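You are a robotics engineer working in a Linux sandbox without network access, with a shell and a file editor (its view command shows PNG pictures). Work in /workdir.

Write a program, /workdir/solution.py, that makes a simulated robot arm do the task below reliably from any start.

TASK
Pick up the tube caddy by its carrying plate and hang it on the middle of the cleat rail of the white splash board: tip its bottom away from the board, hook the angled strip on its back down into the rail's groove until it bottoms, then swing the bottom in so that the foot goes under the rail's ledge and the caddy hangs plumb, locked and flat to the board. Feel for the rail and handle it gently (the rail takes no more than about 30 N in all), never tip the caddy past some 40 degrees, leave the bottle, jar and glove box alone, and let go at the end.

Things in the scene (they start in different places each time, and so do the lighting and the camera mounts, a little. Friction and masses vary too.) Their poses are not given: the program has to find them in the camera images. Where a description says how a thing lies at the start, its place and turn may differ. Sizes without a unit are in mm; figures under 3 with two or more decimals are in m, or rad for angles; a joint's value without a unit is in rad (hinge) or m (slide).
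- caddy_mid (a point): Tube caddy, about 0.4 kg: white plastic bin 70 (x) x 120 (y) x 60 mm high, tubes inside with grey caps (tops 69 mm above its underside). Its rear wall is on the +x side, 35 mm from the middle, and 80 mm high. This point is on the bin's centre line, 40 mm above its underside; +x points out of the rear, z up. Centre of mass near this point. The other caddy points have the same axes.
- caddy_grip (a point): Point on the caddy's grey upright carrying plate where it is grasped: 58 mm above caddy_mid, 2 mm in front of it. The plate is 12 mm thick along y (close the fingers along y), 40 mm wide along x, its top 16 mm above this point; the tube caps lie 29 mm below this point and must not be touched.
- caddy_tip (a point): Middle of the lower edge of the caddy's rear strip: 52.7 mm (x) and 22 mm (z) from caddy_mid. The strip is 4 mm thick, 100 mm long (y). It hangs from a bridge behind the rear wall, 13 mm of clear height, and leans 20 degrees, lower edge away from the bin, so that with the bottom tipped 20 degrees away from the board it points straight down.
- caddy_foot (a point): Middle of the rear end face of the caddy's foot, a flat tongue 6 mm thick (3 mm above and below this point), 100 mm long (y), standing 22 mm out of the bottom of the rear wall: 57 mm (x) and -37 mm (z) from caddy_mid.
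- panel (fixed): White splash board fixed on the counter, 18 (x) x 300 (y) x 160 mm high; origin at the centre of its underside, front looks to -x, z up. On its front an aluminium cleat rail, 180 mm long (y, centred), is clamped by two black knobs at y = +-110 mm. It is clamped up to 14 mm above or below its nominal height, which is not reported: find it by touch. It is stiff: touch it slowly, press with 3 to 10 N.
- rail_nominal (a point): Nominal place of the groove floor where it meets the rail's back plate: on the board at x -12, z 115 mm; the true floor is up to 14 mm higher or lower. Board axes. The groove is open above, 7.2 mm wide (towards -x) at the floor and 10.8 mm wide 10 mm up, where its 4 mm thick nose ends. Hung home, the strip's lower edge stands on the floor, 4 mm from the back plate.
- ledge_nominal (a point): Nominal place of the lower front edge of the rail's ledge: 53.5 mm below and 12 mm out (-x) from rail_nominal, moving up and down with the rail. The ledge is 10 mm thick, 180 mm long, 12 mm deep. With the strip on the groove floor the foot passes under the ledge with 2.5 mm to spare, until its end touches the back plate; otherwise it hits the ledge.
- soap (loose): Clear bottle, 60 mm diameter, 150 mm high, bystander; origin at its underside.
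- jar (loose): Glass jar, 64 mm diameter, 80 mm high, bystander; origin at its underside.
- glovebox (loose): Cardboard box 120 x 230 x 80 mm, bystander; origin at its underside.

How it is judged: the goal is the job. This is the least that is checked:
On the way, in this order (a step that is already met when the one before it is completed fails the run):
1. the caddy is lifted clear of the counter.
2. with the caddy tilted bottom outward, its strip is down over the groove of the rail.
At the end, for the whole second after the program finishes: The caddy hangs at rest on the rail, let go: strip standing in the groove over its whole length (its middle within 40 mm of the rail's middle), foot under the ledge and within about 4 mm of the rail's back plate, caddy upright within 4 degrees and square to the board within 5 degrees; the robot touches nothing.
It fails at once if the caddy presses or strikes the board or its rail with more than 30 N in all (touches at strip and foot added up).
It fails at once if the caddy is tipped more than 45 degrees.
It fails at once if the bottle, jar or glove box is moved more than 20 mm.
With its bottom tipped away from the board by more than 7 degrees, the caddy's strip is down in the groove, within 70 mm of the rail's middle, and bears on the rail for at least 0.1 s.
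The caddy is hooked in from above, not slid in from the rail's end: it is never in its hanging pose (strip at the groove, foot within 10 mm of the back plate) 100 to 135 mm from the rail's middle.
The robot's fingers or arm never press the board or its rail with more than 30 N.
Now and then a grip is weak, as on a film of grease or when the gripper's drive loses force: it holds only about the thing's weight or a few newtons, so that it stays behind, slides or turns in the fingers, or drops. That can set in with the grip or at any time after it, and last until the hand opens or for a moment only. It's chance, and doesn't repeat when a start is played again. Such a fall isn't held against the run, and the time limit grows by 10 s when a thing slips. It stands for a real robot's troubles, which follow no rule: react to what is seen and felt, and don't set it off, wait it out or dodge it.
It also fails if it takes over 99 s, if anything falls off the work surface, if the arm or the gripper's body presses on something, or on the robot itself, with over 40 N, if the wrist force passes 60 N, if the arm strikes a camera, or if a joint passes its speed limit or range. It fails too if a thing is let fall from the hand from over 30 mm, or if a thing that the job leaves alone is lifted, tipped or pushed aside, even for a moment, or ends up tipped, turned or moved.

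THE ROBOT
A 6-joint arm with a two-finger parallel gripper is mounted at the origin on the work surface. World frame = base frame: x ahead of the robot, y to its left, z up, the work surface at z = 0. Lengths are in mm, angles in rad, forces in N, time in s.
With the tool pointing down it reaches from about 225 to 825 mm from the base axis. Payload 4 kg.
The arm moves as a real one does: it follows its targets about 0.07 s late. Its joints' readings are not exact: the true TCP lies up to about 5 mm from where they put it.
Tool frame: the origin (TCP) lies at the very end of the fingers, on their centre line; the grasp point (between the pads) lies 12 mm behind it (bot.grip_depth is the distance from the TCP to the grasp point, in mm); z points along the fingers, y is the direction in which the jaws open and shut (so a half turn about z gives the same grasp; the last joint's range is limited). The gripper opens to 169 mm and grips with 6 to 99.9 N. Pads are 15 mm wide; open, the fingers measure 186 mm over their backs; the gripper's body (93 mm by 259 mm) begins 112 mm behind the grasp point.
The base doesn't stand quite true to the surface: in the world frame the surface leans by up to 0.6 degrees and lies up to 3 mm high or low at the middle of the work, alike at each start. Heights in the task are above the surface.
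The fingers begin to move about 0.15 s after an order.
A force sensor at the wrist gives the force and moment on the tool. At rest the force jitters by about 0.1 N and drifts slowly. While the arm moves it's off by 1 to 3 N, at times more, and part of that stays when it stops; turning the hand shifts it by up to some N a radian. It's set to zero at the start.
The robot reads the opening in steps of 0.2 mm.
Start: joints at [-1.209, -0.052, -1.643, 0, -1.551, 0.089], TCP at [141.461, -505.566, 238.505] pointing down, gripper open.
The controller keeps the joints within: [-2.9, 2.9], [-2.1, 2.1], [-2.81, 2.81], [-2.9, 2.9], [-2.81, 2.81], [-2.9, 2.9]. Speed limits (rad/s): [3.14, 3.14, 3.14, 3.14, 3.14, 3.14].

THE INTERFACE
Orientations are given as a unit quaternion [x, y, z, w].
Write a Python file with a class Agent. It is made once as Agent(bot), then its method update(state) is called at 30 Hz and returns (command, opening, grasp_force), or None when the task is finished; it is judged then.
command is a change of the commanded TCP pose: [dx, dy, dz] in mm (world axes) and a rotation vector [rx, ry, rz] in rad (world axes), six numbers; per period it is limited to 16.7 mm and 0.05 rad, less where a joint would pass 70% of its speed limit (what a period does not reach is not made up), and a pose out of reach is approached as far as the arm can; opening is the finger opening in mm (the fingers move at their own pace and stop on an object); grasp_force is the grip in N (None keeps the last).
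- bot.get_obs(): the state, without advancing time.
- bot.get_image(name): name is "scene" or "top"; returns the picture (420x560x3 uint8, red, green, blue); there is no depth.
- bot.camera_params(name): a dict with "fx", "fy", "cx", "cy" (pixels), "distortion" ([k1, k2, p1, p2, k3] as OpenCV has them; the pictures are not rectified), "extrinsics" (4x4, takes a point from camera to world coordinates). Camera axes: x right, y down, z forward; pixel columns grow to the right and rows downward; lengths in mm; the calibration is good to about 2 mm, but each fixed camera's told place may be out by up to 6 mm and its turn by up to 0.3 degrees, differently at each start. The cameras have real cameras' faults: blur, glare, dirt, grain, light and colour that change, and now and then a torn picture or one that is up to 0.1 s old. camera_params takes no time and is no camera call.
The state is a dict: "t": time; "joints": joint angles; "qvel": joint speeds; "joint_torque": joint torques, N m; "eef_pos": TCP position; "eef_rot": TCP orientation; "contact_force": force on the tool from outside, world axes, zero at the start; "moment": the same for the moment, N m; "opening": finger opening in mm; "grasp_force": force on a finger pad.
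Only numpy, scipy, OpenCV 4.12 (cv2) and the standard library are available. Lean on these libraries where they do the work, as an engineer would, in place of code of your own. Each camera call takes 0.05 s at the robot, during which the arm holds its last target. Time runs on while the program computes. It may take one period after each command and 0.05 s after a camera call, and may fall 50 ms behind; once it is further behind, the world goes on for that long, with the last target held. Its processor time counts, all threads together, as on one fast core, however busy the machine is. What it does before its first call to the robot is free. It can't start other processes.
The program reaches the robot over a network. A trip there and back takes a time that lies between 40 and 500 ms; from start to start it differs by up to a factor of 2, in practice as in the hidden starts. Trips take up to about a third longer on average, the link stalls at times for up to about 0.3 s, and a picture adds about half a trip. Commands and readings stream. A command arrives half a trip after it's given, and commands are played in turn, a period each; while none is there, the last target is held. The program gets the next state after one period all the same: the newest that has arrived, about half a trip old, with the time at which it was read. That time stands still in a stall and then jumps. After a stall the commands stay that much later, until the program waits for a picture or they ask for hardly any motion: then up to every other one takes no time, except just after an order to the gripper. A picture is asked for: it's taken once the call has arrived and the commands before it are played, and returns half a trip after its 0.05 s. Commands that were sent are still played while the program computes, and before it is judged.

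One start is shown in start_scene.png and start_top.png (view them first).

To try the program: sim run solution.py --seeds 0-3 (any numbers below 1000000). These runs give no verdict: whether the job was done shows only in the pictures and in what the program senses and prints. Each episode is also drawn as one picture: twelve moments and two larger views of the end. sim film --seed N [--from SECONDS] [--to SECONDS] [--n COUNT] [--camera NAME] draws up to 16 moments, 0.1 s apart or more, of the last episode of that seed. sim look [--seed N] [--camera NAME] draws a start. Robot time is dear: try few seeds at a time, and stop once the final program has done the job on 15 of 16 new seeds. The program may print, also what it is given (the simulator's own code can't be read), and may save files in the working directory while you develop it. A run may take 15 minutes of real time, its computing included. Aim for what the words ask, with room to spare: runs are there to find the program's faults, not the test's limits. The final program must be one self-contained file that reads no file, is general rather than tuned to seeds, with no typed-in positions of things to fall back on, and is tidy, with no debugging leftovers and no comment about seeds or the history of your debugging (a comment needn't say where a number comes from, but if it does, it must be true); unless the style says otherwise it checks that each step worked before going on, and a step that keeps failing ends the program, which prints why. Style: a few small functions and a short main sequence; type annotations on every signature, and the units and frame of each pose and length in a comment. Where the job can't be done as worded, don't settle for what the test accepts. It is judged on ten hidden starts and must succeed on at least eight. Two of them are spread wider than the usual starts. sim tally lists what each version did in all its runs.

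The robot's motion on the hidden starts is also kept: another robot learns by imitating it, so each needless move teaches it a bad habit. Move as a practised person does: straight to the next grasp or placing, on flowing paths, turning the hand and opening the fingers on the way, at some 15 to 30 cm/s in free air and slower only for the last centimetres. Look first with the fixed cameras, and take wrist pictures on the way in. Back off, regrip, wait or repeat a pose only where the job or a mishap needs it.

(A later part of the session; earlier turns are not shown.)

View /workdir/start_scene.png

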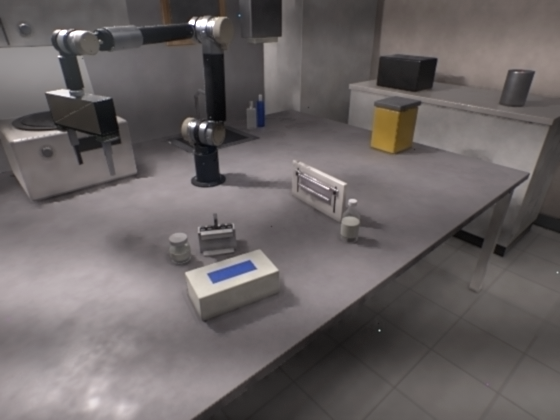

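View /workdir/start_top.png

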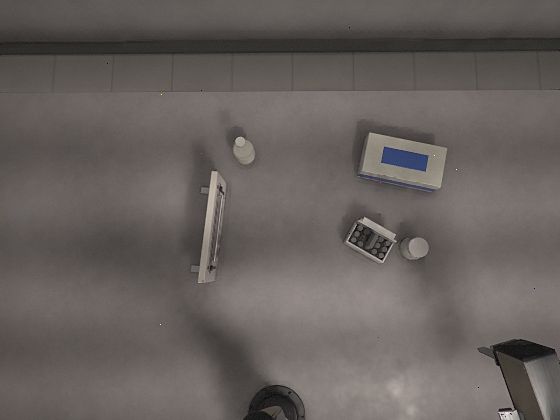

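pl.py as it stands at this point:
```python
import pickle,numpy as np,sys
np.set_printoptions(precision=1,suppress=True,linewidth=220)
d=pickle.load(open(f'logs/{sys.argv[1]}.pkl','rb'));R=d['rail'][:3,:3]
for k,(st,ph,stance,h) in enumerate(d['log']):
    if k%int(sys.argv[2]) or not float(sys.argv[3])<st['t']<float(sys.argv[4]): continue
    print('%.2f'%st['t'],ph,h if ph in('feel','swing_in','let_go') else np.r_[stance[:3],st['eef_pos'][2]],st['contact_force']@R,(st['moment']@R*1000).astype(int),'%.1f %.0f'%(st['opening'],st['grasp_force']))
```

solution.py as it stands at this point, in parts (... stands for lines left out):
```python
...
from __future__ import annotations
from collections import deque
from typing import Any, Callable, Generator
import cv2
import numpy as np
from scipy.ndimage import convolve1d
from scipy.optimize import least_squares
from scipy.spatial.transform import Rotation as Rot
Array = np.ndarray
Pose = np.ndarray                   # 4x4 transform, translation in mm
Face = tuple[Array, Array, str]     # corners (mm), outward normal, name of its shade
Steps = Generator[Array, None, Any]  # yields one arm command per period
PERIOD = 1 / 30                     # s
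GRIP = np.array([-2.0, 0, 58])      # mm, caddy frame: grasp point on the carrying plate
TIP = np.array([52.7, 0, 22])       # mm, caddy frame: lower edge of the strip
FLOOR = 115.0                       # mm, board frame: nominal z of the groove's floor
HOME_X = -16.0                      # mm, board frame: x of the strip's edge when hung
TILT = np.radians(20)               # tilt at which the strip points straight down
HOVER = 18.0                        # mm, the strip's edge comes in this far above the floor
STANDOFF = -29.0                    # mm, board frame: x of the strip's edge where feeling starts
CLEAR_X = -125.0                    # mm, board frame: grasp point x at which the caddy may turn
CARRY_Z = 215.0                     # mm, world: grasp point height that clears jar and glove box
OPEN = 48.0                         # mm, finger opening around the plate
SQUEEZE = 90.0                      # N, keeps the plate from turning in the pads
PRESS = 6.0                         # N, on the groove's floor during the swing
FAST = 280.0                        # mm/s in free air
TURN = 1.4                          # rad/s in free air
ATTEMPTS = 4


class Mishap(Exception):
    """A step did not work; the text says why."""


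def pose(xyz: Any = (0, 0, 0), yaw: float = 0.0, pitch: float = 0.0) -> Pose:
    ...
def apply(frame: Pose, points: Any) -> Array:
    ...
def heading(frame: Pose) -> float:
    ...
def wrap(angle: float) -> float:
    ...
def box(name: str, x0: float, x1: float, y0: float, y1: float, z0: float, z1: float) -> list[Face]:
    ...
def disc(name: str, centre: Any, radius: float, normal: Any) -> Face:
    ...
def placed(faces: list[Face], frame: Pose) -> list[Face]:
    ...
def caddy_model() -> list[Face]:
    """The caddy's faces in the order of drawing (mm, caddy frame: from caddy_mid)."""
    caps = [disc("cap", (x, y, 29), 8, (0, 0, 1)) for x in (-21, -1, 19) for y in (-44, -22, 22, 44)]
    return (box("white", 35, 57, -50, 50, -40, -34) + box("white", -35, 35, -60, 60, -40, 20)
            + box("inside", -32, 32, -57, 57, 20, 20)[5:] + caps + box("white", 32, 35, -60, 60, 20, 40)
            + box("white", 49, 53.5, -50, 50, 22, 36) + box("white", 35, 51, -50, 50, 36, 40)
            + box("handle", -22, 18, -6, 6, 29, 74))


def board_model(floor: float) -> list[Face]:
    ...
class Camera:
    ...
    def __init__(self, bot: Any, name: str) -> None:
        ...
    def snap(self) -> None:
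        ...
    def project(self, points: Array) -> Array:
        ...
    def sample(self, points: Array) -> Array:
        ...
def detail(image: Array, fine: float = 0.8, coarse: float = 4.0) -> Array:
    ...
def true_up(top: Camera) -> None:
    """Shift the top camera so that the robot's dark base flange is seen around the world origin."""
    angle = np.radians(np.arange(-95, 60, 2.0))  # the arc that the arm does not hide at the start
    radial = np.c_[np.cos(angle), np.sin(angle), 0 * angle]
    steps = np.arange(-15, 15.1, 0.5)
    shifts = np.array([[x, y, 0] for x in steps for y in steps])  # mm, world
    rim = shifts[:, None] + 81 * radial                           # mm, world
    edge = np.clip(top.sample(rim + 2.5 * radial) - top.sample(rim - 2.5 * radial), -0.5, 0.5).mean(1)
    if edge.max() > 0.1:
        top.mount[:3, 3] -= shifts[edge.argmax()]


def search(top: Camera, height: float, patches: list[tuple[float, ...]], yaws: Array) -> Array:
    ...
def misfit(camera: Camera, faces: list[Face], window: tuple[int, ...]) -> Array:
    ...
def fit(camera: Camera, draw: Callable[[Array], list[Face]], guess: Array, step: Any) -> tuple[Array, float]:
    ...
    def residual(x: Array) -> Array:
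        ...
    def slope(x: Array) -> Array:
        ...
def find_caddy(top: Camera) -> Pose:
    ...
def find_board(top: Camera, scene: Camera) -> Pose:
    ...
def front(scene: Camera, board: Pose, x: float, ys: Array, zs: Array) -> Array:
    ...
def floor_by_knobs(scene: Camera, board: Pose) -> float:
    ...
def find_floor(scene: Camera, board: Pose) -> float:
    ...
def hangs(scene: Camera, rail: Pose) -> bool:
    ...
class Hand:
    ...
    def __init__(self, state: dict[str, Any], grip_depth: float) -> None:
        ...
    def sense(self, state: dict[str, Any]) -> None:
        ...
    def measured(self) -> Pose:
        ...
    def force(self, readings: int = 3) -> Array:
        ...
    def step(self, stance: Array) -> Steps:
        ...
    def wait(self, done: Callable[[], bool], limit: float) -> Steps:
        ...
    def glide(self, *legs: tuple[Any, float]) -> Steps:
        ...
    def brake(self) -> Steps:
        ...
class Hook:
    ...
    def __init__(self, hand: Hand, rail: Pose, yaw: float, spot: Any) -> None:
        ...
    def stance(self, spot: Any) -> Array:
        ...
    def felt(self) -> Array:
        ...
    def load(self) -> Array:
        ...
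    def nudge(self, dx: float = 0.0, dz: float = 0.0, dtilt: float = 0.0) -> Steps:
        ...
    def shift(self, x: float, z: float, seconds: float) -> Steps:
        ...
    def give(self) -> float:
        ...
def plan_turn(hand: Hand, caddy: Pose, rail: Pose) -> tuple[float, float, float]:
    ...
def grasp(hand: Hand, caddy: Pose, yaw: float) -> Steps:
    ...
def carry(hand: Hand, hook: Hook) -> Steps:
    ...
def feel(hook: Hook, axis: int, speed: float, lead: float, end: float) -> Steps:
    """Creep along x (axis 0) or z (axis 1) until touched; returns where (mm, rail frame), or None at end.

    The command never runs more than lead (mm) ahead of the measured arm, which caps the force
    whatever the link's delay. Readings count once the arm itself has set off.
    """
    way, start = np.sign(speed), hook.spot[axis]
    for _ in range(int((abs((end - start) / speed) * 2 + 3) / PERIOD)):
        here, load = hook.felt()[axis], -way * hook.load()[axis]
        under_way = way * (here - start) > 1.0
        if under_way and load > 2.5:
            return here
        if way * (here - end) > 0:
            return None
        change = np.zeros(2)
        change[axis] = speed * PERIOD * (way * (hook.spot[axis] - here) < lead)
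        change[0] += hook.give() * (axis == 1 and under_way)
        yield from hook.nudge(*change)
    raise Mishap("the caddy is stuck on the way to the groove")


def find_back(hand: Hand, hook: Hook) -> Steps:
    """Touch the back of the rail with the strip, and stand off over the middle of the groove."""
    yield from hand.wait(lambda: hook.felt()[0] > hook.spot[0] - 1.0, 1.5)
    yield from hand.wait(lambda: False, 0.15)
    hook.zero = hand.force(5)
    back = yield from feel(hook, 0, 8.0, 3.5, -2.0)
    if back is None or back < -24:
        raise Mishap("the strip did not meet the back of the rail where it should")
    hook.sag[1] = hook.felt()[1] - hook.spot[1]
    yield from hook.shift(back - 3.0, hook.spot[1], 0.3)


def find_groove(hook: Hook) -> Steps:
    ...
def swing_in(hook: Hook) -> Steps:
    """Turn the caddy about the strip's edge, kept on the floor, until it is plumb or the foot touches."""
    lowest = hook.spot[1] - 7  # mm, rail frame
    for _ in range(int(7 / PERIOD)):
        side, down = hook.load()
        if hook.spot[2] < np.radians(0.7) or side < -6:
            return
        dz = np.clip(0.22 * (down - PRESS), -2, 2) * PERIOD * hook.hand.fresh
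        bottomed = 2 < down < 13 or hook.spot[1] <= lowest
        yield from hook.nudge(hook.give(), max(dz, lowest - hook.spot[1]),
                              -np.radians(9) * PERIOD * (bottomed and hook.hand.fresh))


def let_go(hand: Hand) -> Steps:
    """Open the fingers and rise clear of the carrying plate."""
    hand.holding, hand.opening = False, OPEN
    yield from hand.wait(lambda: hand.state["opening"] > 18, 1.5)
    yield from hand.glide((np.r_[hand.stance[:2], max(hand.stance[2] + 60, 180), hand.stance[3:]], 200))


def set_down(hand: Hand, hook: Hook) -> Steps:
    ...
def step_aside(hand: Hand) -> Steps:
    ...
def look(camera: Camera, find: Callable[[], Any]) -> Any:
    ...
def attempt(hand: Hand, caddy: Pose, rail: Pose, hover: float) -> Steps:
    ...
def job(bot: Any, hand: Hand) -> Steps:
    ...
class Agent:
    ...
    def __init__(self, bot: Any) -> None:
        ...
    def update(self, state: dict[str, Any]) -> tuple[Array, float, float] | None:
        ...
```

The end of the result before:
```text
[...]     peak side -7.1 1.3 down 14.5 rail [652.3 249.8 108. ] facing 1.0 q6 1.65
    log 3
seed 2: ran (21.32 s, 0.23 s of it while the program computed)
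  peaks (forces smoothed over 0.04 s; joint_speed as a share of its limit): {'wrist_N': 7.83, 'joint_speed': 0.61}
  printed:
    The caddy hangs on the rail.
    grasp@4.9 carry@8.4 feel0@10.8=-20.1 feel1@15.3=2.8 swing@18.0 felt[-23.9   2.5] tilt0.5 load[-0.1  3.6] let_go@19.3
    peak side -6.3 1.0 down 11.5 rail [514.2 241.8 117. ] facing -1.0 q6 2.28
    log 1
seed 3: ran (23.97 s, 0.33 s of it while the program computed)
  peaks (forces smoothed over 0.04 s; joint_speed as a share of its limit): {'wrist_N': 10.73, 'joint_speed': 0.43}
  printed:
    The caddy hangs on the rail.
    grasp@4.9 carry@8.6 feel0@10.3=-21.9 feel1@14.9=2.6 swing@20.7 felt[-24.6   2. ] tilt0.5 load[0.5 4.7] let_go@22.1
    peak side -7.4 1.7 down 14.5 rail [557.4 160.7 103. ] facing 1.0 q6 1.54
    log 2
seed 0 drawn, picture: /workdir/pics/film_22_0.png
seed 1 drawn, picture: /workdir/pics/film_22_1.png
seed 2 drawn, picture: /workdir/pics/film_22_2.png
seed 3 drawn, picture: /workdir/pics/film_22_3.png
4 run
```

```bash
cd /workdir; python3 pl.py 2 5 4 24; python3 - <<'E'
import pickle,numpy as np,cv2
L=[]
for i in range(4):
    d=pickle.load(open(f'logs/{i}.pkl','rb'));g=np.exp(d['imgs'][-1][1])[130:270,240:400];L.append(cv2.resize(g/g.max()*255,None,fx=3,fy=3,interpolation=cv2.INTER_CUBIC))
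cv2.imwrite('t.png',np.hstack(L).clip(0,255).astype('u1'))
E
```

View /workdir/t.png

```text
4.03 grasp [488.  -55.7  99.4 121.5] [-0.6 -0.2 -0.7] [-19 -11   0] 48.0 0
4.18 grasp [488.  -55.7  98.  102.5] [ 0.1 -0.4 -1.5] [-16 -21   0] 48.0 0
4.36 grasp [488.  -55.7  98.   91.4] [-0.7  0.2 -0.7] [-18  -6  -3] 48.0 0
4.51 grasp [488.  -55.7  98.   88.4] [ 0.   0.3 -0.3] [ -4 -17   2] 48.0 0
4.67 grasp [488.  -55.7  98.   88.2] [0.  0.4 0. ] [ -5 -12 -10] 48.0 0
4.84 grasp [488.  -55.7  98.   88.2] [ 0.2 -2.9  0.8] [558 352 -13] 16.5 4
5.01 carry [488.  -55.7 100.3  88.2] [0.  1.  1.5] [ -90 -111   -3] 11.5 90
5.18 carry [488.  -55.7 116.6  88.2] [0.2 0.9 1.5] [ -88 -130    1] 11.5 90
5.35 carry [488.  -55.7 149.2  88.2] [0.1 0.7 1.5] [-105 -122    2] 11.5 90
5.52 carry [488.2 -55.4 184.6  95.4] [ 0.7  3.  -5.6] [ 381 -168    1] 11.5 90
5.69 carry [491.  -52.7 208.5 127.6] [ 0.3 -0.6 -3.9] [-192  -21    0] 11.5 90
5.80 carry [497.6 -46.1 214.9 150.3] [-0.1  0.4 -3.5] [ -6 -28  -5] 11.5 90
6.02 carry [505.6 -38.2 215.  189.4] [-0.4  1.1 -4.2] [110 -58 -18] 11.5 90
6.17 carry [513.6 -30.2 215.  203.6] [-0.9  1.1 -3. ] [30 -6 -7] 11.5 90
6.36 carry [521.6 -22.2 215.  204.8] [ 1.1  0.3 -4.6] [21  0 -1] 11.5 90
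6.51 carry [529.6 -14.3 215.  204.6] [-0.6  0.8 -3.9] [-81  40   0] 11.5 90
6.67 carry [537.6  -6.3 215.  204.5] [ 0.9  0.1 -4.2] [-136   33   -4] 11.5 90
6.82 carry [545.5   1.6 215.  204.5] [-0.4  0.4 -4.2] [-176    9   -3] 11.5 90
7.01 carry [553.5   9.6 215.  204.5] [-0.4 -0.6 -4.4] [-240  -53    2] 11.5 90
7.17 carry [561.5  17.6 215.  204.5] [-0.4  0.8 -4.8] [-275 -110   -1] 11.5 90
7.32 carry [569.5  25.5 215.  204.5] [-0.4  0.7 -3.9] [-309 -187    7] 11.5 90
7.51 carry [576.8  34.2 213.8 204.5] [-0.4 -0.5 -4.6] [-261 -286    4] 11.5 90
7.66 carry [579.5  47.1 205.4 206. ] [-0.8  1.2 -3.2] [-249 -340   11] 11.5 90
7.79 carry [576.9  64.7 189.2 205.1] [-1.1  1.3 -3.7] [-158 -466    4] 11.5 90
7.97 carry [573.8  80.1 176.9 202.5] [ 0.   0.8 -3.3] [ -77 -533   21] 11.5 90
8.19 carry [571.9  89.6 173.6 187.9] [-1.1  0.8 -3.5] [ -19 -659   14] 11.5 90
8.36 carry [571.1  93.5 173.5 172.6] [ 2.4 -0.1 -4.8] [   -1 -1360     6] 11.5 90
8.53 carry [571.   94.  173.5 165.8] [ 0.1  0.2 -4.8] [   24 -1018    -2] 11.5 90
8.67 carry [571.   94.  173.5 164.5] [ 0.2  0.4 -3.9] [  -1 -996   14] 11.5 90
8.86 feel [-28.7  18.   20.  -28.8  19.4  -0.1   0. ] [-0.2  0.5 -4.2] [  11 -960    0] 11.5 90
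9.02 feel [-27.4  18.   20.  -29.   19.3  -0.3   0.1] [-0.3  0.4 -4.2] [   2 -948   10] 11.5 90
9.18 feel [-26.1  18.   20.  -28.9  19.2  -0.3   0.1] [-0.4  0.4 -4.1] [   9 -937   10] 11.5 90
9.36 feel [-24.7  18.   20.  -28.1  18.9  -0.4   0.3] [-0.3  0.7 -4. ] [   2 -950    0] 11.5 90
9.50 feel [-23.4  18.   20.  -26.8  18.9  -0.5   0.2] [-0.7  0.4 -3.8] [  12 -939    1] 11.5 90
9.68 feel [-22.1  18.   20.  -25.1  19.4  -0.4   0.3] [-0.4  0.5 -3.9] [   6 -938    3] 11.5 90
9.82 feel [-20.7  18.   20.  -24.   19.6  -0.4   0.2] [-0.4  0.5 -4. ] [   5 -942   10] 11.5 90
10.02 feel [-19.4  18.   20.  -22.6  19.7  -0.5   0.2] [-0.2  0.4 -4.1] [   5 -950   14] 11.5 90
10.18 feel [-18.3  18.   20.  -22.   19.7  -0.7   0.3] [-0.7  0.5 -3.9] [   8 -860    3] 11.5 90
10.32 feel [-19.1  18.   20.  -21.9  18.   -2.7   0.3] [-2.7  0.2 -3.9] [ -88 -335   39] 11.5 90
10.46 feel [-22.7  18.   20.  -21.6  18.2  -6.3   0.2] [-6.8 -0.1 -4. ] [-267  811  101] 11.5 90
10.68 feel [-24.9  17.7  20.  -21.6  18.3  -7.4   0.1] [-7.4 -0.5 -4.1] [-301  999  116] 11.5 90
10.86 feel [-24.9  17.   20.  -22.   17.9  -1.5   0.3] [-0.7  0.7 -3.9] [  70 -779  -19] 11.5 90
11.03 feel [-24.9  16.3  20.  -23.1  18.1  -0.4   0.2] [-0.4  0.4 -3.8] [ -13 -920   14] 11.5 90
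11.18 feel [-24.9  15.8  20.  -23.6  17.3  -0.6   0. ] [-0.1  0.2 -4.1] [   5 -953   -2] 11.5 90
11.34 feel [-24.9  15.1  20.  -23.6  16.5  -0.3   0.1] [-0.4  0.5 -4.2] [   3 -943    0] 11.5 90
11.50 feel [-24.9  14.4  20.  -23.7  15.8  -0.2  -0. ] [-0.2  0.6 -4.3] [   7 -945    7] 11.5 90
11.66 feel [-24.9  13.7  20.  -23.6  15.2  -0.2  -0. ] [-0.2  0.6 -4.1] [   7 -951    2] 11.5 90
11.85 feel [-25.   13.   20.  -23.7  14.7  -0.3  -0.1] [ 0.1  0.6 -4.3] [  26 -989    7] 11.5 90
12.00 feel [-25.   12.4  20.  -24.2  14.3  -0.2  -0. ] [-0.2  0.3 -4.2] [  11 -943    2] 11.5 90
12.16 feel [-25.   11.8  20.  -24.6  13.8  -0.3   0.1] [-0.3  0.5 -4.2] [   7 -943    8] 11.5 90
12.35 feel [-25.   11.3  20.  -24.7  13.2  -0.3   0.2] [-0.3  0.3 -4.1] [  12 -946    6] 11.5 90
12.53 feel [-25.   10.6  20.  -24.7  12.3  -0.4   0.2] [-0.3  0.6 -4. ] [   4 -945   -7] 11.5 90
12.66 feel [-25.1   9.9  20.  -24.7  11.7  -0.3  -0. ] [-0.3  0.4 -4.1] [  11 -940    0] 11.5 90
12.84 feel [-25.1   9.2  20.  -24.8  10.9  -0.3   0.2] [-0.1  0.6 -4. ] [   5 -951    7] 11.5 90
12.99 feel [-25.1   8.5  20.  -24.8  10.2  -0.2   0. ] [-0.2  0.4 -4.2] [  11 -951    0] 11.5 90
13.15 feel [-25.1   7.8  20.  -24.8   9.5  -0.2   0.1] [-0.3  0.4 -4.2] [  13 -945    2] 11.5 90
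13.34 feel [-25.1   7.1  20.  -24.8   8.7  -0.2   0.2] [-0.2  0.6 -3.9] [  19 -962   -2] 11.5 90
13.53 feel [-25.1   6.4  20.  -24.9   8.   -0.3   0.1] [-0.3  0.4 -4.3] [  11 -948    0] 11.5 90
13.68 feel [-25.2   5.7  20.  -24.9   7.3  -0.3   0. ] [-0.3  0.3 -4. ] [   9 -953   10] 11.5 90
13.86 feel [-25.2   5.   20.  -24.9   6.5  -0.4   0.3] [-0.4  0.5 -4. ] [  -3 -946    1] 11.5 90
14.01 feel [-25.2   4.3  20.  -24.8   5.9  -0.2   0.2] [-0.2  0.5 -3.9] [  10 -959    6] 11.5 90
14.19 feel [-25.2   3.6  20.  -24.9   5.2  -0.1   0.3] [-0.2  0.4 -4. ] [  16 -945    9] 11.5 90
14.36 feel [-25.2   2.9  20.  -24.9   4.5  -0.2   0.2] [-0.2  0.5 -4. ] [   2 -949   12] 11.5 90
14.52 feel [-25.2   2.2  20.  -24.9   3.8  -0.2   0.1] [-0.2  0.5 -4. ] [   7 -946   -1] 11.5 90
14.69 feel [-25.2   1.5  20.  -25.    3.1  -0.2   0.1] [-0.2  0.7 -4.2] [  10 -943    1] 11.5 90
14.86 feel [-25.2   0.8  20.  -25.1   2.7  -0.2   1.6] [-0.4  1.  -2.2] [  33 -881   -2] 11.5 90
14.93 feel [-25.2   1.6  20.  -25.2   2.6  -0.3   3.3] [-0.3  1.2 -0.9] [  91 -812  -27] 11.5 90
15.18 swing_in [-25.3   1.6  19.4 -25.5   2.4  -0.5   7.6] [-0.6  1.6  4. ] [ 217 -515  -80] 11.5 90
15.34 swing_in [-25.3   1.7  17.9 -25.6   2.2  -0.5  10. ] [-0.5  1.7  6. ] [ 234 -432  -71] 11.5 90
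15.52 swing_in [-25.3   1.9  16.4 -25.7   2.2  -0.4  10.9] [-0.4  1.6  6.6] [ 220 -449  -72] 11.5 90
15.62 swing_in [-25.3   2.1  15.2 -25.9   2.    1.7  12.1] [1.1 1.5 9. ] [ 257 -674  -91] 11.5 90
15.85 swing_in [-25.2   2.4  15.2 -26.2   1.7   1.2  14.5] [ 1.2  1.7 10. ] [ 172 -788  -52] 11.5 90
16.00 swing_in [-25.2   2.7  15.2 -26.2   1.7   1.   14.4] [ 0.9  0.8 10.1] [  56 -810   -7] 11.5 90
16.19 swing_in [-25.1   3.   15.2 -26.2   1.6   1.3  13.8] [1.3 0.1 9.9] [-194 -919   60] 11.5 90
16.36 swing_in [-25.    3.3  15.2 -26.2   1.6   1.1  13.9] [1.  0.1 9.6] [-228 -854   63] 11.5 90
16.52 swing_in [-25.    3.5  15.2 -26.1   1.7   1.   13.5] [0.9 0.6 9.2] [ -89 -804   36] 11.5 90
16.69 swing_in [-24.9   3.8  15.2 -26.1   1.7   0.8  13.1] [0.7 1.2 8.7] [  41 -758   -4] 11.5 90
16.86 swing_in [-24.9   4.   13.7 -26.    1.8   0.7  12.3] [0.7 1.2 8.1] [  35 -755    3] 11.5 90
17.02 swing_in [-24.8   4.3  12.2 -26.    1.8   0.7  12. ] [0.5 0.8 8. ] [ -40 -597   17] 11.5 90
17.18 swing_in [-24.8   4.5  10.7 -25.9   1.9   0.6   9.8] [ 0.7 -1.5  5.4] [-521 -749   54] 11.5 90
17.34 swing_in [-24.7   4.6   9.2 -26.    1.9   0.1   9.4] [ 0.2 -1.   5.3] [-554 -643   38] 11.5 90
17.52 swing_in [-24.7   4.7   7.7 -26.    1.9   0.1   8.6] [ 0.2 -1.2  4.4] [-574 -592   15] 11.5 90
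17.68 swing_in [-24.8   4.8   6.2 -25.8   2.   -0.6   7.6] [-0.6 -1.2  3.3] [-514 -404   -7] 11.5 90
17.85 swing_in [-24.8   4.8   4.7 -25.5   2.3  -0.1   4.5] [ 0.3 -0.  -0.3] [-328 -378  -15] 11.5 90
18.00 swing_in [-24.8   4.7   3.2 -25.2   2.6  -0.5   2.1] [-0.5  0.  -2.7] [-112 -268  -11] 11.5 90
18.19 swing_in [-24.8   4.5   3.2 -24.7   3.3  -0.9   0.2] [-1.1  0.  -4.1] [  -5 -187    2] 11.5 90
18.36 swing_in [-24.9   4.3   3.2 -24.2   4.   -0.2   0. ] [ 0.3  0.2 -5. ] [ -66 -112   12] 11.5 90
18.52 swing_in [-24.9   4.    3.2 -25.7   4.1  -0.6  -0.6] [-0.4 -0.2 -5. ] [-70 -27   6] 11.5 90
18.68 swing_in [-24.9   3.8   3.2 -25.5   4.1  -0.4  -1. ] [-0.4  0.6 -5.3] [ 19 -12  18] 11.5 90
18.86 swing_in [-24.9   3.5   3.2 -25.4   4.1  -0.4  -1. ] [-0.3  0.4 -5.2] [ 7  0 16] 11.5 90
19.02 swing_in [-25.    3.3   3.2 -25.    4.1  -0.5  -0.8] [-0.6  0.4 -5. ] [-1 -6 19] 11.5 90
19.19 swing_in [-25.    3.    3.2 -24.8   4.1  -0.5  -0.9] [-0.5  0.6 -5.2] [ 15 -13  15] 11.5 90
19.33 swing_in [-25.    2.7   3.2 -24.7   4.1  -0.5  -0.8] [-0.5  0.7 -5. ] [ 16 -26  10] 11.5 90
19.52 swing_in [-25.1   2.5   3.2 -24.7   4.1  -0.5  -0.8] [-0.6  0.6 -5. ] [ 15 -24  16] 11.5 90
19.69 swing_in [-25.1   2.3   3.2 -24.7   4.1  -0.5  -0.8] [-0.6  0.5 -4.6] [11 -4 18] 11.5 90
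19.85 swing_in [-25.1   2.    3.2 -24.5   3.6  -0.5   0.3] [-0.5  0.3 -4. ] [  10 -100    5] 11.5 90
20.02 swing_in [-25.2   1.8   3.2 -24.2   3.   -0.2   0.4] [-0.1  0.4 -3.8] [  -4 -104   11] 11.5 90
20.19 swing_in [-25.2   1.6   3.2 -23.7   2.6  -0.3   0.1] [-0.4  0.5 -3.9] [  14 -105   -2] 11.5 90
20.34 swing_in [-25.2   1.4   3.2 -23.5   2.3  -0.4   1.5] [-0.4  0.7 -2.5] [  -7 -148    4] 11.5 90
20.50 swing_in [-25.2   1.3   2.3 -24.    2.2   0.1   2.5] [ 0.2  0.6 -1.3] [ -52 -357   11] 11.5 90
20.69 swing_in [-25.2   1.2   0.8 -24.6   2.    0.3   4. ] [0.3 0.6 0.1] [ -53 -492   20] 11.5 90
20.84 let_go [-25.2   1.2   0.5 -24.8   1.7   0.4   5.6] [ 0.1 -0.3  3.1] [-234 -525   15] 11.5 90
21.01 let_go [-25.2   1.2   0.5 -25.5   1.4  -0.1  11.9] [-0.2 -0.5  7.7] [-331 -430   13] 11.5 90
21.18 let_go [-25.2   1.2   0.5 -27.    1.1   0.2  11.6] [-0.4  0.4  7.7] [-160 -598   -1] 11.5 90
21.36 let_go [-25.2   1.2   0.5 -26.8   0.   -0.2   4. ] [-0.2  0.4 -0.1] [ 2 -8 -1] 43.4 0
21.51 let_go [-25.2   1.2   0.5 -26.4  -0.1  -0.3   4.2] [-0.3  0.3 -0. ] [ 5 -9  0] 47.8 0
21.67 let_go [-25.2   1.2   0.5 -25.6  -0.   -0.3   3.9] [-0.3  0.6 -0.3] [ 8 -9  5] 48.0 0
21.85 let_go [-25.2   1.2   0.5 -24.6   4.   -0.3   3.3] [-0.4 -0.6 -1.2] [-39 -20   3] 48.0 0
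22.00 let_go [-25.2   1.2   0.5 -24.   20.5   0.1   2.4] [ 0.1  0.1 -1.8] [-2 -5  1] 48.0 0
```

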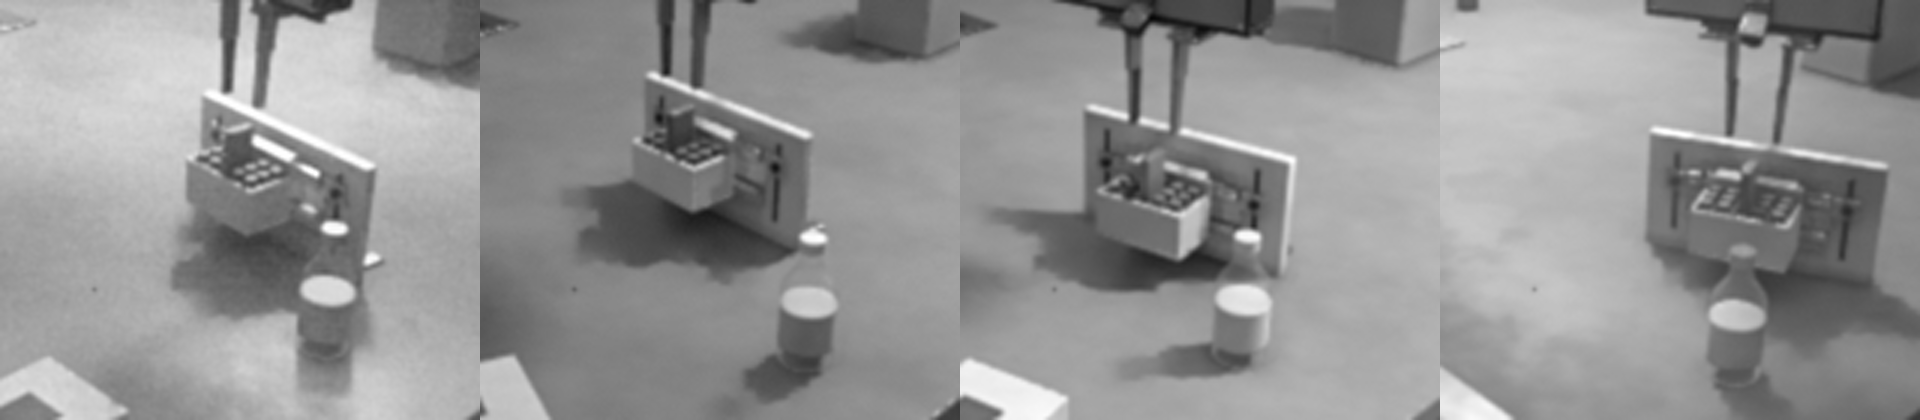

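```bash
cd /workdir; python3 - <<'E'
s=open('solution.py').read()
def rep(a,b):
    global s
    assert s.count(a)==1,a
    s=s.replace(a,b)
rep('''STANDOFF = -29.0 ''','''STANDOFF = -28.0 ''')
rep('''ATTEMPTS = 4
''','''HAND_EYE = np.array([1.0, -4.3, 0])  # mm, world: the arm's idea of a place minus the camera's (by touch)
ATTEMPTS = 4
''')
rep('''    """Shift the top camera so that the robot's dark base flange is seen around the world origin."""''','''    """Correct the top camera's place by the robot's dark base flange, which rings the world origin."""''')
rep('''        top.mount[:3, 3] -= shifts[edge.argmax()]
''','''        top.mount[:3, 3] -= shifts[edge.argmax()]
    top.mount[:3, 3] += HAND_EYE
''')
rep('''+ caps + box("white", 32, 35, -60, 60, 20, 40)
            + box("white", 49, 53.5, -50, 50, 22, 36) + box("white", 35, 51, -50, 50, 36, 40)
''','''+ caps + box("white", 49, 53.5, -50, 50, 22, 36)
            + box("white", 35, 51, -50, 50, 36, 40) + box("white", 32, 35, -60, 60, 20, 40)
''')
rep("if under_way and load > 2.5:","if load > (2.5 if under_way else 5.0):")
rep("whatever the link's delay. Readings count once the arm itself has set off.","whatever the link's delay. Light touches count once the arm itself has set off.")
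rep("back < -24:","back < -22.5:")
a=s.index("    lowest = hook.spot[1] - 7");b=s.index("def let_go")
s=s[:a]+'''    lowest = hook.spot[1] - 7  # mm, rail frame
    for _ in range(int(7 / PERIOD)):
        (side, down), (_, z, tilt), here = hook.load(), hook.spot, hook.felt()[1]
        if tilt < np.radians(1.0) or side < -6:
            return
        # The target stays close to the measured height, or joint friction would wind it up.
        wanted = max(np.clip(z + 0.3 * (down - PRESS) * PERIOD, here - 1.3, here + 0.3), lowest)
        would_hit_ledge = down < 1.5 and tilt > np.radians(9) and z > lowest
        turn = 0.0 if would_hit_ledge or down > 18 else -np.radians(9) * PERIOD
        yield from hook.nudge(*hook.hand.fresh * np.array([hook.give(), np.clip(wanted - z, -0.1, 0.1), turn]))


'''+s[b:]
open('solution.py','w').write(s)
E
cat solution.py wrap.txt > dev.py; sim run dev.py --seeds 6-11 | grep -v drawn
cat > h.py <<'E'
import pickle,sys,os,time
from solution import *
np.set_printoptions(precision=1,suppress=True)
for i in range(len(os.listdir('logs'))):
    d=pickle.load(open(f'logs/{i}.pkl','rb'));rail=d['rail'];o=[]
    if rail is None: continue
    c=Camera.__new__(Camera);_,g,c.mount,c.params=d['imgs'][-1]
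    board=placed(board_model(rail[2,3]),rail@pose((0,0,-rail[2,3])));cm=caddy_model()
    draw=lambda v:board+placed(cm,rail@pose((HOME_X,v[0],v[1]),0,v[2])@pose(-TIP))
    for c.grey,g0 in((g,[0,0,0]),(g,[0,3,.2]),(d['imgs'][1][1],[0,0,0])):
        t=time.time();v,e=fit(c,draw,np.array(g0,float),(4,4,.06));t=time.time()-t
        px=c.project(np.vstack([f[0] for f in draw(v)[len(board):]]));lo=px.min(0).astype(int)-3;w=(*lo,*(px.max(0).astype(int)+4-lo))
        a=np.mean(misfit(c,draw(v),w)**2);b=np.mean(misfit(c,board,w)**2)
        o.append('%s e%.2f ratio %.2f'%(v*[1,1,57.3],1-a,a/b))
    print(i,*o,'%.2f'%t,sep=' | ')
E
OMP_NUM_THREADS=1 python3 h.py
```

```text
seed 6: ran (21.54 s, 0.33 s of it while the program computed)
  peaks (forces smoothed over 0.04 s; joint_speed as a share of its limit): {'wrist_N': 12.37, 'joint_speed': 0.43}
  printed:
    The caddy hangs on the rail.
    grasp@4.9 carry@8.2 feel0@10.8=-14.2 feel1@16.0=0.3 swing@18.5 felt[-18.7  -0.5] tilt0.8 load[ 0.2 16.1] let_go@19.7
    peak side -7.0 2.0 down 16.2 rail [632.4 109.1 129. ] facing 1.0 q6 1.52
    log 4
seed 7: ran (21.72 s, 0.28 s of it while the program computed)
  peaks (forces smoothed over 0.04 s; joint_speed as a share of its limit): {'wrist_N': 7.94, 'joint_speed': 0.25}
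  printed:
    The caddy hangs on the rail.
    grasp@4.4 carry@8.0 feel0@11.1=-14.4 feel1@16.0=3.1 swing@18.3 felt[-18.5   2.5] tilt0.8 load[-0.8 11. ] let_go@19.8
    peak side -6.4 0.4 down 13.1 rail [540.3 338.5 109. ] facing -1.0 q6 2.31
    log 5
seed 8: ran (24.37 s, 0.29 s of it while the program computed)
  peaks (forces smoothed over 0.04 s; joint_speed as a share of its limit): {'wrist_N': 11.41, 'joint_speed': 0.32}
  printed:
    The caddy hangs on the rail.
    grasp@4.5 carry@8.2 feel0@12.2=-5.4 feel1@15.7=7.2 feel0@17.5=-10.6 swing@20.9 felt[-10.4   7.8] tilt0.8 load[-3.3 15. ] let_go@22.4
    peak side -8.1 5.7 down 14.9 rail [503.2 217.1 124.5] facing 1.0 q6 1.50
    log 7
seed 9: ran (20.63 s, 0.39 s of it while the program computed)
  peaks (forces smoothed over 0.04 s; joint_speed as a share of its limit): {'wrist_N': 12.42, 'joint_speed': 0.62}
  printed:
    The caddy hangs on the rail.
    grasp@5.7 carry@8.0 feel0@10.3=-17.8 feel1@14.9=3.9 swing@17.2 felt[-21.8   2.2] tilt0.8 load[-0.1 12.3] let_go@18.7
    peak side -7.1 0.8 down 13.6 rail [583.5 291.8 120. ] facing -1.0 q6 1.95
    log 6
seed 10: ran (20.57 s, 0.31 s of it while the program computed)
  peaks (forces smoothed over 0.04 s; joint_speed as a share of its limit): {'wrist_N': 7.94, 'joint_speed': 0.41}
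  printed:
    The caddy hangs on the rail.
    grasp@5.0 carry@7.5 feel0@10.7=-11.3 feel1@15.0=4.7 swing@17.3 felt[-16.1   4.3] tilt0.8 load[-0.3 10.8] let_go@18.7
    peak side -6.4 0.3 down 12.4 rail [524.4 206.6 115.5] facing -1.0 q6 2.51
    log 8
seed 11: ran (21.93 s, 0.28 s of it while the program computed)
  peaks (forces smoothed over 0.04 s; joint_speed as a share of its limit): {'wrist_N': 7.97, 'joint_speed': 0.58}
  printed:
    The caddy hangs on the rail.
    grasp@4.7 carry@8.2 feel0@11.1=-13.3 feel1@16.3=0.6 swing@18.5 felt[-17.3   0.3] tilt0.8 load[-0.8 11.2] let_go@20.0
    peak side -6.0 0.6 down 12.2 rail [598.7 117.1 105.5] facing -1.0 q6 2.10
    log 9
6 run
0 | [ 3.3  2.1 -1.2] e0.64 ratio 0.52 | [ 3.7  1.6 -0.8] e0.64 ratio 0.54 | [ 3.  -2.6 -1.1] e0.51 ratio 1.30 | 0.62
1 | [ 5.9  1.7 -1.1] e0.60 ratio 0.56 | [ 6.   1.6 -1. ] e0.60 ratio 0.56 | [ -3.4 -24.4   7.1] e0.44 ratio 1.12 | 1.42
2 | [ 3.2  1.6 -0.6] e0.73 ratio 0.35 | [3.  0.9 0.9] e0.73 ratio 0.35 | [-19.9  -5.8   7.8] e0.57 ratio 1.05 | 1.19
3 | [3.1 2.7 0.3] e0.69 ratio 0.51 | [3.1 2.6 0.3] e0.69 ratio 0.51 | [-3.3 -3.7 11.4] e0.37 ratio 1.02 | 1.04
4 | [3.8 0.5 0.7] e0.60 ratio 0.54 | [4.1 0.2 1.1] e0.60 ratio 0.54 | [ -2.6 -34.9  23.9] e0.61 ratio 1.13 | 1.57
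5 | [ 5.4  3.8 -2. ] e0.75 ratio 0.33 | [4.6 3.1 0.6] e0.74 ratio 0.34 | [-23.4 -15.3  13.2] e0.73 ratio 0.70 | 1.41
6 | [ 1.6  3.8 -1.3] e0.68 ratio 0.46 | [ 1.9  3.7 -1.3] e0.67 ratio 0.46 | [-3.6 -9.9  5. ] e0.54 ratio 1.10 | 1.48
7 | [ 1.8  6.4 -1.2] e0.63 ratio 0.54 | [ 2.   6.3 -1.2] e0.63 ratio 0.55 | [-6.7  2.3  4.7] e0.56 ratio 1.62 | 1.13
8 | [ 3.2  1.  -0.6] e0.64 ratio 0.55 | [ 3.6  0.9 -0.4] e0.63 ratio 0.55 | [-12.9  -7.3  -2.2] e0.62 ratio 0.88 | 1.48
9 | [6.4 0.3 0.5] e0.59 ratio 0.48 | [ 5.8  1.4 -0.3] e0.59 ratio 0.49 | [ 14.  -18.1   6.8] e0.55 ratio 1.28 | 1.43
```

```bash
cd /workdir; python3 pl.py 4 4 15.5 19.5; echo; python3 pl.py 8 4 14.5 18.3; echo; python3 pl.py 7 5 15 22; python3 - <<'E'
import pickle,numpy as np
np.set_printoptions(precision=1,suppress=True,linewidth=220)
d=pickle.load(open('logs/4.pkl','rb'))
for st,ph,_,h in d['log'][::6]:
    if 15<st['t']<19.5: print(round(st['t'],2),st['joints']*1000,st['joint_torque'])
E
```

```text
15.57 feel [-17.7  -0.5  20.  -17.7   1.4  -0.2   0.2] [-1.1  0.9 -3.7] [  12 -950  -61] 11.5 90
15.72 feel [-17.7  -1.   20.  -17.6   0.8  -0.1   0.2] [-0.8  0.8 -3.7] [  15 -963  -42] 11.5 90
15.85 feel [-17.7  -1.6  20.  -17.7   0.4  -0.1   0.2] [-1.   0.9 -2.6] [  54 -918  -66] 11.5 90
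15.98 feel [-17.7  -1.4  20.  -17.8   0.3  -0.1   2.7] [-1.   1.1 -0.7] [ 112 -822  -89] 11.5 90
16.12 swing_in [-17.7  -0.7  19.7 -18.    0.1  -0.2   5.2] [-1.2  2.1  2.6] [ 299 -662 -114] 11.5 90
16.25 swing_in [-17.7  -0.7  18.5 -18.2  -0.   -0.2   8.4] [-1.1  2.   5.2] [ 296 -535  -85] 11.5 90
16.37 swing_in [-17.7  -0.5  17.3 -18.2  -0.1  -0.3  10. ] [-1.1  1.9  6.2] [ 281 -503  -74] 11.5 90
16.50 swing_in [-17.7  -0.4  16.1 -18.4  -0.2   1.9  10.6] [1.1 2.2 8.1] [ 330 -815  -93] 11.5 90
16.66 swing_in [-17.6  -0.1  14.9 -18.7  -0.4   1.5  13.7] [0.6 2.1 9.9] [ 329 -915  -98] 11.5 90
16.79 swing_in [-17.5  -0.1  13.7 -18.6  -0.4   1.5  13.4] [0.7 2.1 9.5] [ 315 -934  -99] 11.5 90
16.88 swing_in [-17.4  -0.1  12.8 -18.6  -0.4   2.   13.3] [0.9 2.2 9.5] [ 286 -925  -91] 11.5 90
17.05 swing_in [-17.4  -0.   11.6 -18.6  -0.3   1.1  12.9] [0.1 2.2 9.2] [ 234 -870  -54] 11.5 90
17.05 swing_in [-17.4  -0.   11.6 -18.6  -0.3   1.1  13. ] [0.1 2.2 9.2] [ 234 -870  -54] 11.5 90
17.32 swing_in [-17.3  -0.1  10.4 -18.7  -0.4   1.5  13.1] [0.8 2.3 9.1] [  235 -1106   -34] 11.5 90
17.44 swing_in [-17.2  -0.1   9.2 -18.6  -0.4   1.3  13.9] [0.3 1.8 9.8] [ 172 -899  -40] 11.5 90
17.59 swing_in [-17.1  -0.1   8.  -18.6  -0.4   0.9  14.3] [-0.2  1.5 10.8] [ 133 -703  -27] 11.5 90
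17.73 swing_in [-17.1  -0.2   6.8 -18.7  -0.5   0.8  14.8] [-0.2  1.3 11.7] [ 121 -735  -18] 11.5 90
17.84 swing_in [-17.1  -0.2   5.6 -18.7  -0.5   0.6  15.8] [-0.4  1.6 12. ] [ 111 -728  -15] 11.5 90
17.98 swing_in [-17.   -0.2   4.4 -18.7  -0.5   0.3  16. ] [-0.5  1.5 12.2] [ 104 -718   -5] 11.5 90
18.12 swing_in [-17.   -0.2   3.5 -18.7  -0.5   0.2  16. ] [-1.   1.4 12.2] [  98 -704   -3] 11.5 90
18.26 swing_in [-17.   -0.2   2.3 -18.7  -0.5  -0.   16. ] [-1.1  1.4 12.2] [  78 -694    0] 11.5 90
18.38 swing_in [-17.   -0.2   1.1 -18.7  -0.5  -0.2  16.1] [-1.2  1.5 12.2] [  65 -703   11] 11.5 90
18.52 let_go [-17.   -0.2   0.8 -18.7  -0.5   0.2  16.2] [-0.6  1.1 12.4] [  35 -676   16] 11.5 90
18.64 let_go [-17.   -0.2   0.8 -18.7  -0.2   0.2  16.5] [-1.   1.4 12.3] [  45 -573  -51] 11.5 90
18.79 let_go [-17.   -0.2   0.8 -19.8  -0.2   1.   12.8] [0.7 1.3 7.9] [   52 -1221   -40] 11.5 90
18.93 let_go [-17.   -0.2   0.8 -19.5  -0.8  -0.3   4.3] [-1.1  1.   0.5] [  7   5 -45] 25.2 0
19.06 let_go [-17.   -0.2   0.8 -18.8  -0.9  -0.    4. ] [-0.8  1.   0.2] [ 21   6 -48] 46.1 0
19.18 let_go [-17.   -0.2   0.8 -17.8  -0.9  -0.    4. ] [-0.8  0.9  0.2] [ 13  -4 -39] 47.8 0
19.32 let_go [-17.   -0.2   0.8 -17.4  -0.9  -0.1   3.9] [-1.1  0.6 -0.5] [  6   5 -44] 48.0 0
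19.46 let_go [-17.   -0.2   0.8 -17.2   4.2  -0.5   3.1] [-1.6  0.8 -1.2] [ 22  -1 -54] 48.0 0

14.62 feel [-14.3   4.   20.  -14.8   5.8   0.1   0.1] [-0.  -0.  -5.3] [  -23 -1095    15] 11.5 90
14.77 feel [-14.3   3.4  20.  -14.8   5.2   0.3  -0.1] [ 0.3  0.2 -5.2] [  -16 -1096     0] 11.5 90
14.90 feel [-14.3   2.9  20.  -14.7   4.8   0.1   1.3] [ 0.   0.2 -3.5] [   3 -970   -3] 11.5 90
15.03 feel [-14.3   3.   20.  -14.8   4.7  -0.2   2.8] [-0.3  0.6 -1.3] [  42 -788  -53] 11.5 90
15.13 swing_in [-14.3   3.7  19.7 -14.8   4.5  -0.4   5. ] [-0.5  0.9  0.5] [  87 -663  -64] 11.5 90
15.28 swing_in [-14.3   3.7  18.5 -15.    4.3  -0.7   8.4] [-0.8  1.9  4.1] [ 213 -395 -111] 11.5 90
15.39 swing_in [-14.4   3.9  17.3 -15.1   4.2  -1.   10.5] [-0.8  1.9  5.5] [ 271 -367 -130] 11.5 90
15.57 swing_in [-14.4   4.1  16.1 -15.    4.2  -0.5  11.8] [-0.6  1.7  7.2] [ 188  -83 -125] 11.5 90
15.70 swing_in [-14.4   4.3  14.9 -15.2   4.1  -1.   12.4] [-1.1  2.4  7.3] [ 260 -281 -112] 11.5 90
15.82 swing_in [-14.5   4.4  13.7 -15.2   4.1  -1.2  11.9] [-1.1  1.9  6.5] [ 236 -290  -92] 11.5 90
15.97 swing_in [-14.6   4.5  12.5 -15.2   4.2  -1.   11.5] [-1.1  2.   6.5] [ 204 -293  -80] 11.5 90
16.08 swing_in [-14.6   4.5  11.3 -15.3   4.2  -1.   11.1] [-1.3  1.6  6. ] [ 194 -296  -78] 11.5 90
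16.18 swing_in [-14.7   4.5  10.1 -15.3   4.2  -1.   10.6] [-1.2  1.8  5.5] [ 195 -306  -51] 11.5 90
16.36 swing_in [-14.7   4.6   8.9 -15.5   4.3  -0.8  10.7] [-1.   1.9  5.7] [ 189 -304  -55] 11.5 90
16.49 swing_in [-14.8   4.6   7.7 -15.6   4.3  -0.6  10.7] [-0.7  1.4  5.6] [ 183 -318  -47] 11.5 90
16.63 swing_in [-14.8   4.6   6.5 -15.6   4.3  -0.6  10.9] [-0.7  1.6  5.9] [ 161 -326  -37] 11.5 90
16.74 swing_in [-14.8   4.6   5.3 -15.7   4.3  -0.5  11. ] [-0.6  1.5  5.9] [ 159 -326  -23] 11.5 90
16.89 swing_in [-14.8   4.6   4.1 -15.8   4.3  -0.7  10.9] [-0.8  1.4  5.7] [ 130 -339  -22] 11.5 90
17.02 swing_in [-14.9   4.6   2.9 -15.9   4.3  -1.   10.6] [-0.5  1.4  5.6] [ 122 -346   -9] 11.5 90
17.16 swing_in [-14.9   4.6   1.7 -16.    4.3  -0.6  10.7] [-0.5  1.7  5.9] [  93 -356   -1] 11.5 90
17.30 let_go [-14.9   4.6   0.8 -16.1   4.3  -0.3  10.8] [-0.4  1.5  5.6] [  77 -347    1] 11.5 90
17.43 let_go [-14.9   4.6   0.8 -16.2   4.4  -0.6  11.1] [-0.9  0.7  6. ] [  67 -359   -9] 11.5 90
17.56 let_go [-14.9   4.6   0.8 -16.3   4.4  -0.2  10.4] [-0.2  0.8  5.3] [  46 -374    7] 11.5 90
17.68 let_go [-14.9   4.6   0.8 -16.5   4.3  -0.    9.7] [-0.1  1.6  5.6] [ 126 -575   -4] 11.5 90
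17.81 let_go [-14.9   4.6   0.8 -16.5   3.6   0.2   5.1] [-0.2  0.1  0. ] [ 20 -11  -2] 21.7 0
17.92 let_go [-14.9   4.6   0.8 -16.2   3.3  -0.1   4.8] [-0.2 -0.2 -0.3] [ -9 -31   3] 43.4 0
18.10 let_go [-14.9   4.6   0.8 -15.8   3.7  -0.1   5. ] [-0.1  0.2 -0.1] [-15 -38   6] 47.8 0
18.23 let_go [-14.9   4.6   0.8 -15.6   4.1  -0.2   4.9] [-0.2  0.  -0.2] [-26 -32   6] 48.0 0

15.19 feel [-8.6  7.1 20.  -8.1  8.8 -0.3  0.2] [ 1.5 -1.5 -4.8] [   10 -1044    13] 11.3 90
15.37 feel [-8.6  6.4 20.  -8.1  8.  -0.2  0.2] [ 1.5 -1.5 -4.8] [    1 -1043    10] 11.3 90
15.48 feel [-8.6  5.7 20.  -8.1  7.5 -0.2  0.2] [ 1.6 -1.6 -4.6] [    7 -1039    13] 11.3 90
15.66 feel [-8.6  5.3 20.  -8.3  7.2 -0.2  2.1] [ 1.4 -0.9 -2.4] [  80 -907  -30] 11.3 90
15.85 feel [-8.6  6.4 20.  -8.5  7.  -0.7  4.8] [ 0.9 -0.1  1.5] [ 275 -676  -80] 11.3 90
16.03 feel [-8.6  7.5 20.  -8.8  6.8 -0.6  9.4] [ 1.1 -0.2  5.2] [ 239 -450  -74] 11.3 90
16.18 feel [-9.   8.2 20.  -8.8  6.7 -0.4 10.6] [ 1.2 -0.3  5.8] [ 237 -458  -64] 11.3 90
16.35 feel [-9.8  8.2 20.  -8.8  6.7 -0.6 10.6] [ 1.2 -0.2  5.7] [ 240 -450  -68] 11.3 90
16.50 feel [-10.6   8.2  20.   -8.8   6.7  -0.5  10.6] [ 1.2 -0.4  5.7] [ 230 -463  -69] 11.3 90
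16.69 feel [-11.5   8.2  20.   -8.8   6.7  -0.4  10.5] [ 1.4 -0.7  5.6] [ 144 -497  -36] 11.3 90
16.79 feel [-11.5   8.2  20.   -8.8   6.7  -0.4  10.5] [ 1.4 -0.5  5.6] [ 145 -509  -49] 11.3 90
17.03 feel [-11.8   8.2  20.   -9.2   6.7   1.4   9. ] [ 3.6 -1.5  3.7] [ -119 -1252    29] 11.3 90
17.18 feel [-12.6   8.2  20.  -10.1   6.7   1.8   8.2] [ 3.5 -1.8  3.1] [ -142 -1191    31] 11.3 90
17.29 feel [-13.    8.2  20.  -10.4   6.8   2.1   6.3] [ 3.8 -2.   1.4] [ -219 -1459    23] 11.3 90
17.52 feel [-11.9   8.2  20.  -10.6   6.9   3.5   3. ] [ 5.6 -2.6 -2.6] [ -391 -2184   -42] 11.3 90
17.60 feel [-10.1   8.2  20.  -10.7   6.9   5.    0.9] [ 6.7 -2.8 -4. ] [ -480 -2555   -49] 11.3 90
17.86 feel [ -8.6   8.   20.  -10.8   6.9   5.6   0.3] [ 7.3 -3.2 -4.6] [ -539 -2747   -38] 11.3 90
17.96 feel [ -8.6   7.2  20.  -10.8   6.9   5.6   0.4] [ 7.3 -3.2 -4.5] [ -542 -2748   -29] 11.3 90
18.18 feel [ -8.6   6.3  20.  -10.2   7.1   1.6   2.5] [ 2.7 -2.4 -3. ] [ -338 -1340    -6] 11.3 90
18.32 swing_in [-8.7  6.2 20.  -9.6  7.5 -0.3  0.6] [ 1.3 -1.3 -4.4] [   14 -1003     2] 11.3 90
18.48 swing_in [-8.7  6.1 20.  -9.3  7.4 -0.6  1.3] [ 0.9 -1.3 -3.2] [  21 -890  -18] 11.3 90
18.68 swing_in [-8.7  5.9 18.5 -9.4  7.1 -0.6  4.6] [ 1.1 -0.6  0.1] [ 168 -707  -61] 11.3 90
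18.87 swing_in [-8.8  5.9 17.  -9.5  6.9 -0.5  6.5] [1.2 0.3 2.1] [ 318 -609 -107] 11.3 90
19.02 swing_in [-8.8  6.1 15.5 -9.7  6.8 -1.4 11. ] [0.7 0.2 6.8] [ 209 -342  -93] 11.3 90
19.18 swing_in [-8.9  6.3 14.  -9.9  6.9 -0.9 11.3] [0.9 1.1 6.1] [ 400 -266 -124] 11.3 90
19.34 swing_in [-9.   6.6 12.5 -9.9  7.1 -1.3 10.3] [0.3 0.4 5.4] [ 419 -219 -112] 11.3 90
19.52 swing_in [-9.1  6.8 11.  -9.6  7.4 -1.5  9.7] [-0.  -0.4  3.9] [273 -87 -59] 11.3 90
19.67 swing_in [-9.2  6.9  9.5 -9.3  7.5 -2.   9.6] [-0.6 -0.9  5.2] [101 167 -17] 11.3 90
19.86 swing_in [-9.3  7.1  8.  -9.3  7.6 -2.7 10.2] [-1.1 -1.5  5. ] [-54 234  16] 11.3 90
20.04 swing_in [-9.5  7.3  6.5 -9.2  7.7 -2.7 10.5] [-0.7 -1.6  5.7] [-67 274   6] 11.3 90
20.18 swing_in [-9.7  7.6  5.  -9.4  7.8 -2.9 10.6] [-1.3 -1.6  5.7] [-76 294  18] 11.3 90
20.35 swing_in [-9.9  7.8  3.5 -9.7  7.8 -3.4 11.3] [-1.8 -1.7  6.5] [-78 318  10] 11.3 90
20.52 swing_in [-10.1   8.1   2.   -9.9   7.8  -2.9  12.2] [-1.4 -1.4  7.4] [-68 338  15] 11.3 90
20.52 swing_in [-10.1   8.1   2.   -9.9   7.8  -3.1  12.2] [-1.4 -1.4  7.4] [-68 338  15] 11.3 90
20.83 swing_in [-10.2   8.    1.1 -10.5   7.7  -3.4  14.6] [-1.7 -1.9 10. ] [-49 186  14] 11.3 90
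21.02 let_go [-10.3   8.    0.8 -10.5   7.9  -3.4  14.8] [-1.7 -1.7  9.9] [-53 351   8] 11.3 90
21.18 let_go [-10.3   8.    0.8 -10.4   8.2  -2.7  15.3] [-1.  -1.7 10.5] [-14 237 -78] 11.3 90
21.34 let_go [-10.3   8.    0.8 -11.1   8.4  -2.8  15.6] [-1.3 -1.6  9.6] [ -57  337 -104] 11.3 90
21.52 let_go [-10.3   8.    0.8  -8.8   8.1  -0.4   2.9] [ 1.  -1.3  1. ] [ -4 -11  11] 25.2 0
21.70 let_go [-10.3   8.    0.8  -8.5   7.9  -0.5   4.8] [ 1.2 -1.2 -0.1] [  0 -15   1] 47.2 0
21.84 let_go [-10.3   8.    0.8  -8.7   7.6  -0.4   4.9] [ 1.3 -1.4  0.2] [ -3 -25   5] 48.0 0
15.12 [  350.2   269.6 -1485.9  -337.6 -1480.8 -1263.1] [ -1.7 -28.9  19.8  -4.1  -0.    0.1]
15.32 [  350.2   270.  -1487.2  -337.6 -1479.3 -1262.6] [ -1.6 -28.9  19.8  -4.1  -0.    0.1]
15.53 [  350.2   270.3 -1488.3  -337.8 -1477.9 -1262.1] [ -1.7 -28.9  19.8  -4.   -0.    0.1]
15.72 [  350.2   270.6 -1489.5  -337.8 -1476.5 -1261.7] [ -1.7 -28.9  19.8  -4.   -0.    0.1]
15.92 [  350.2   270.7 -1490.3  -338.3 -1475.4 -1262.8] [ -1.8 -28.1  18.8  -3.8   0.1   0.1]
16.12 [  350.2   270.6 -1491.   -339.  -1474.5 -1263. ] [ -1.9 -26.5  17.3  -3.3   0.6   0.1]
16.31 [  350.2   270.5 -1491.6  -339.6 -1474.  -1261.5] [ -1.9 -24.5  15.5  -2.7   0.6   0.2]
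16.5 [  349.    270.5 -1491.5  -338.2 -1473.6 -1263.2] [ -4.5 -31.7  17.3  -1.7   0.6  -0. ]
16.71 [  331.    264.9 -1491.5  -311.  -1465.4 -1285.1] [ -3.2 -29.7  16.7  -1.6   0.6  -0. ]
16.88 [  314.4   259.7 -1491.5  -285.3 -1458.2 -1305.2] [ -3.1 -29.9  16.9  -1.6   0.6  -0. ]
17.05 [  298.4   255.3 -1491.5  -260.7 -1451.6 -1324.5] [ -2.9 -29.8  17.6  -1.5   0.5  -0. ]
17.32 [  272.7   249.3 -1491.5  -221.4 -1442.  -1355. ] [ -1.5 -29.2  18.2  -1.6   0.5  -0. ]
17.5 [  262.1   247.1 -1491.5  -205.1 -1438.2 -1367.9] [ -1.7 -29.   18.6  -1.4   0.6  -0. ]
17.73 [  243.7   243.8 -1491.4  -176.8 -1432.2 -1390.8] [ -2.4 -27.7  19.7  -1.    0.6  -0. ]
17.9 [  226.1   241.5 -1490.9  -149.7 -1427.4 -1412.2] [ -2.2 -27.5  19.6  -0.9   0.6  -0. ]
18.12 [  204.1   239.6 -1489.9  -115.9 -1422.5 -1438.9] [ -2.  -27.2  19.4  -0.8   0.6  -0. ]
18.32 [  182.8   238.7 -1488.6   -83.1 -1418.7 -1465. ] [ -1.9 -27.1  19.3  -0.7   0.6  -0. ]
18.52 [  163.    238.7 -1487.2   -52.5 -1415.9 -1489.3] [ -1.9 -26.4  19.4  -0.7   0.6  -0. ]
18.73 [  142.5   238.7 -1485.7   -21.6 -1414.6 -1511.1] [ -1.4 -24.   19.7  -0.7   0.6  -0.1]
18.93 [  137.7   239.5 -1486.    -15.2 -1414.2 -1514.5] [ -0.9 -25.7  20.2  -1.    0.5  -0.1]
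19.12 [  139.2   239.7 -1486.    -14.4 -1414.2 -1516.5] [  1.  -26.1  21.6  -0.6   0.5  -0.1]
19.32 [  139.8   239.7 -1485.9   -13.3 -1414.3 -1517.2] [  1.2 -28.8  27.3  -0.7  -0.6  -0.1]
```

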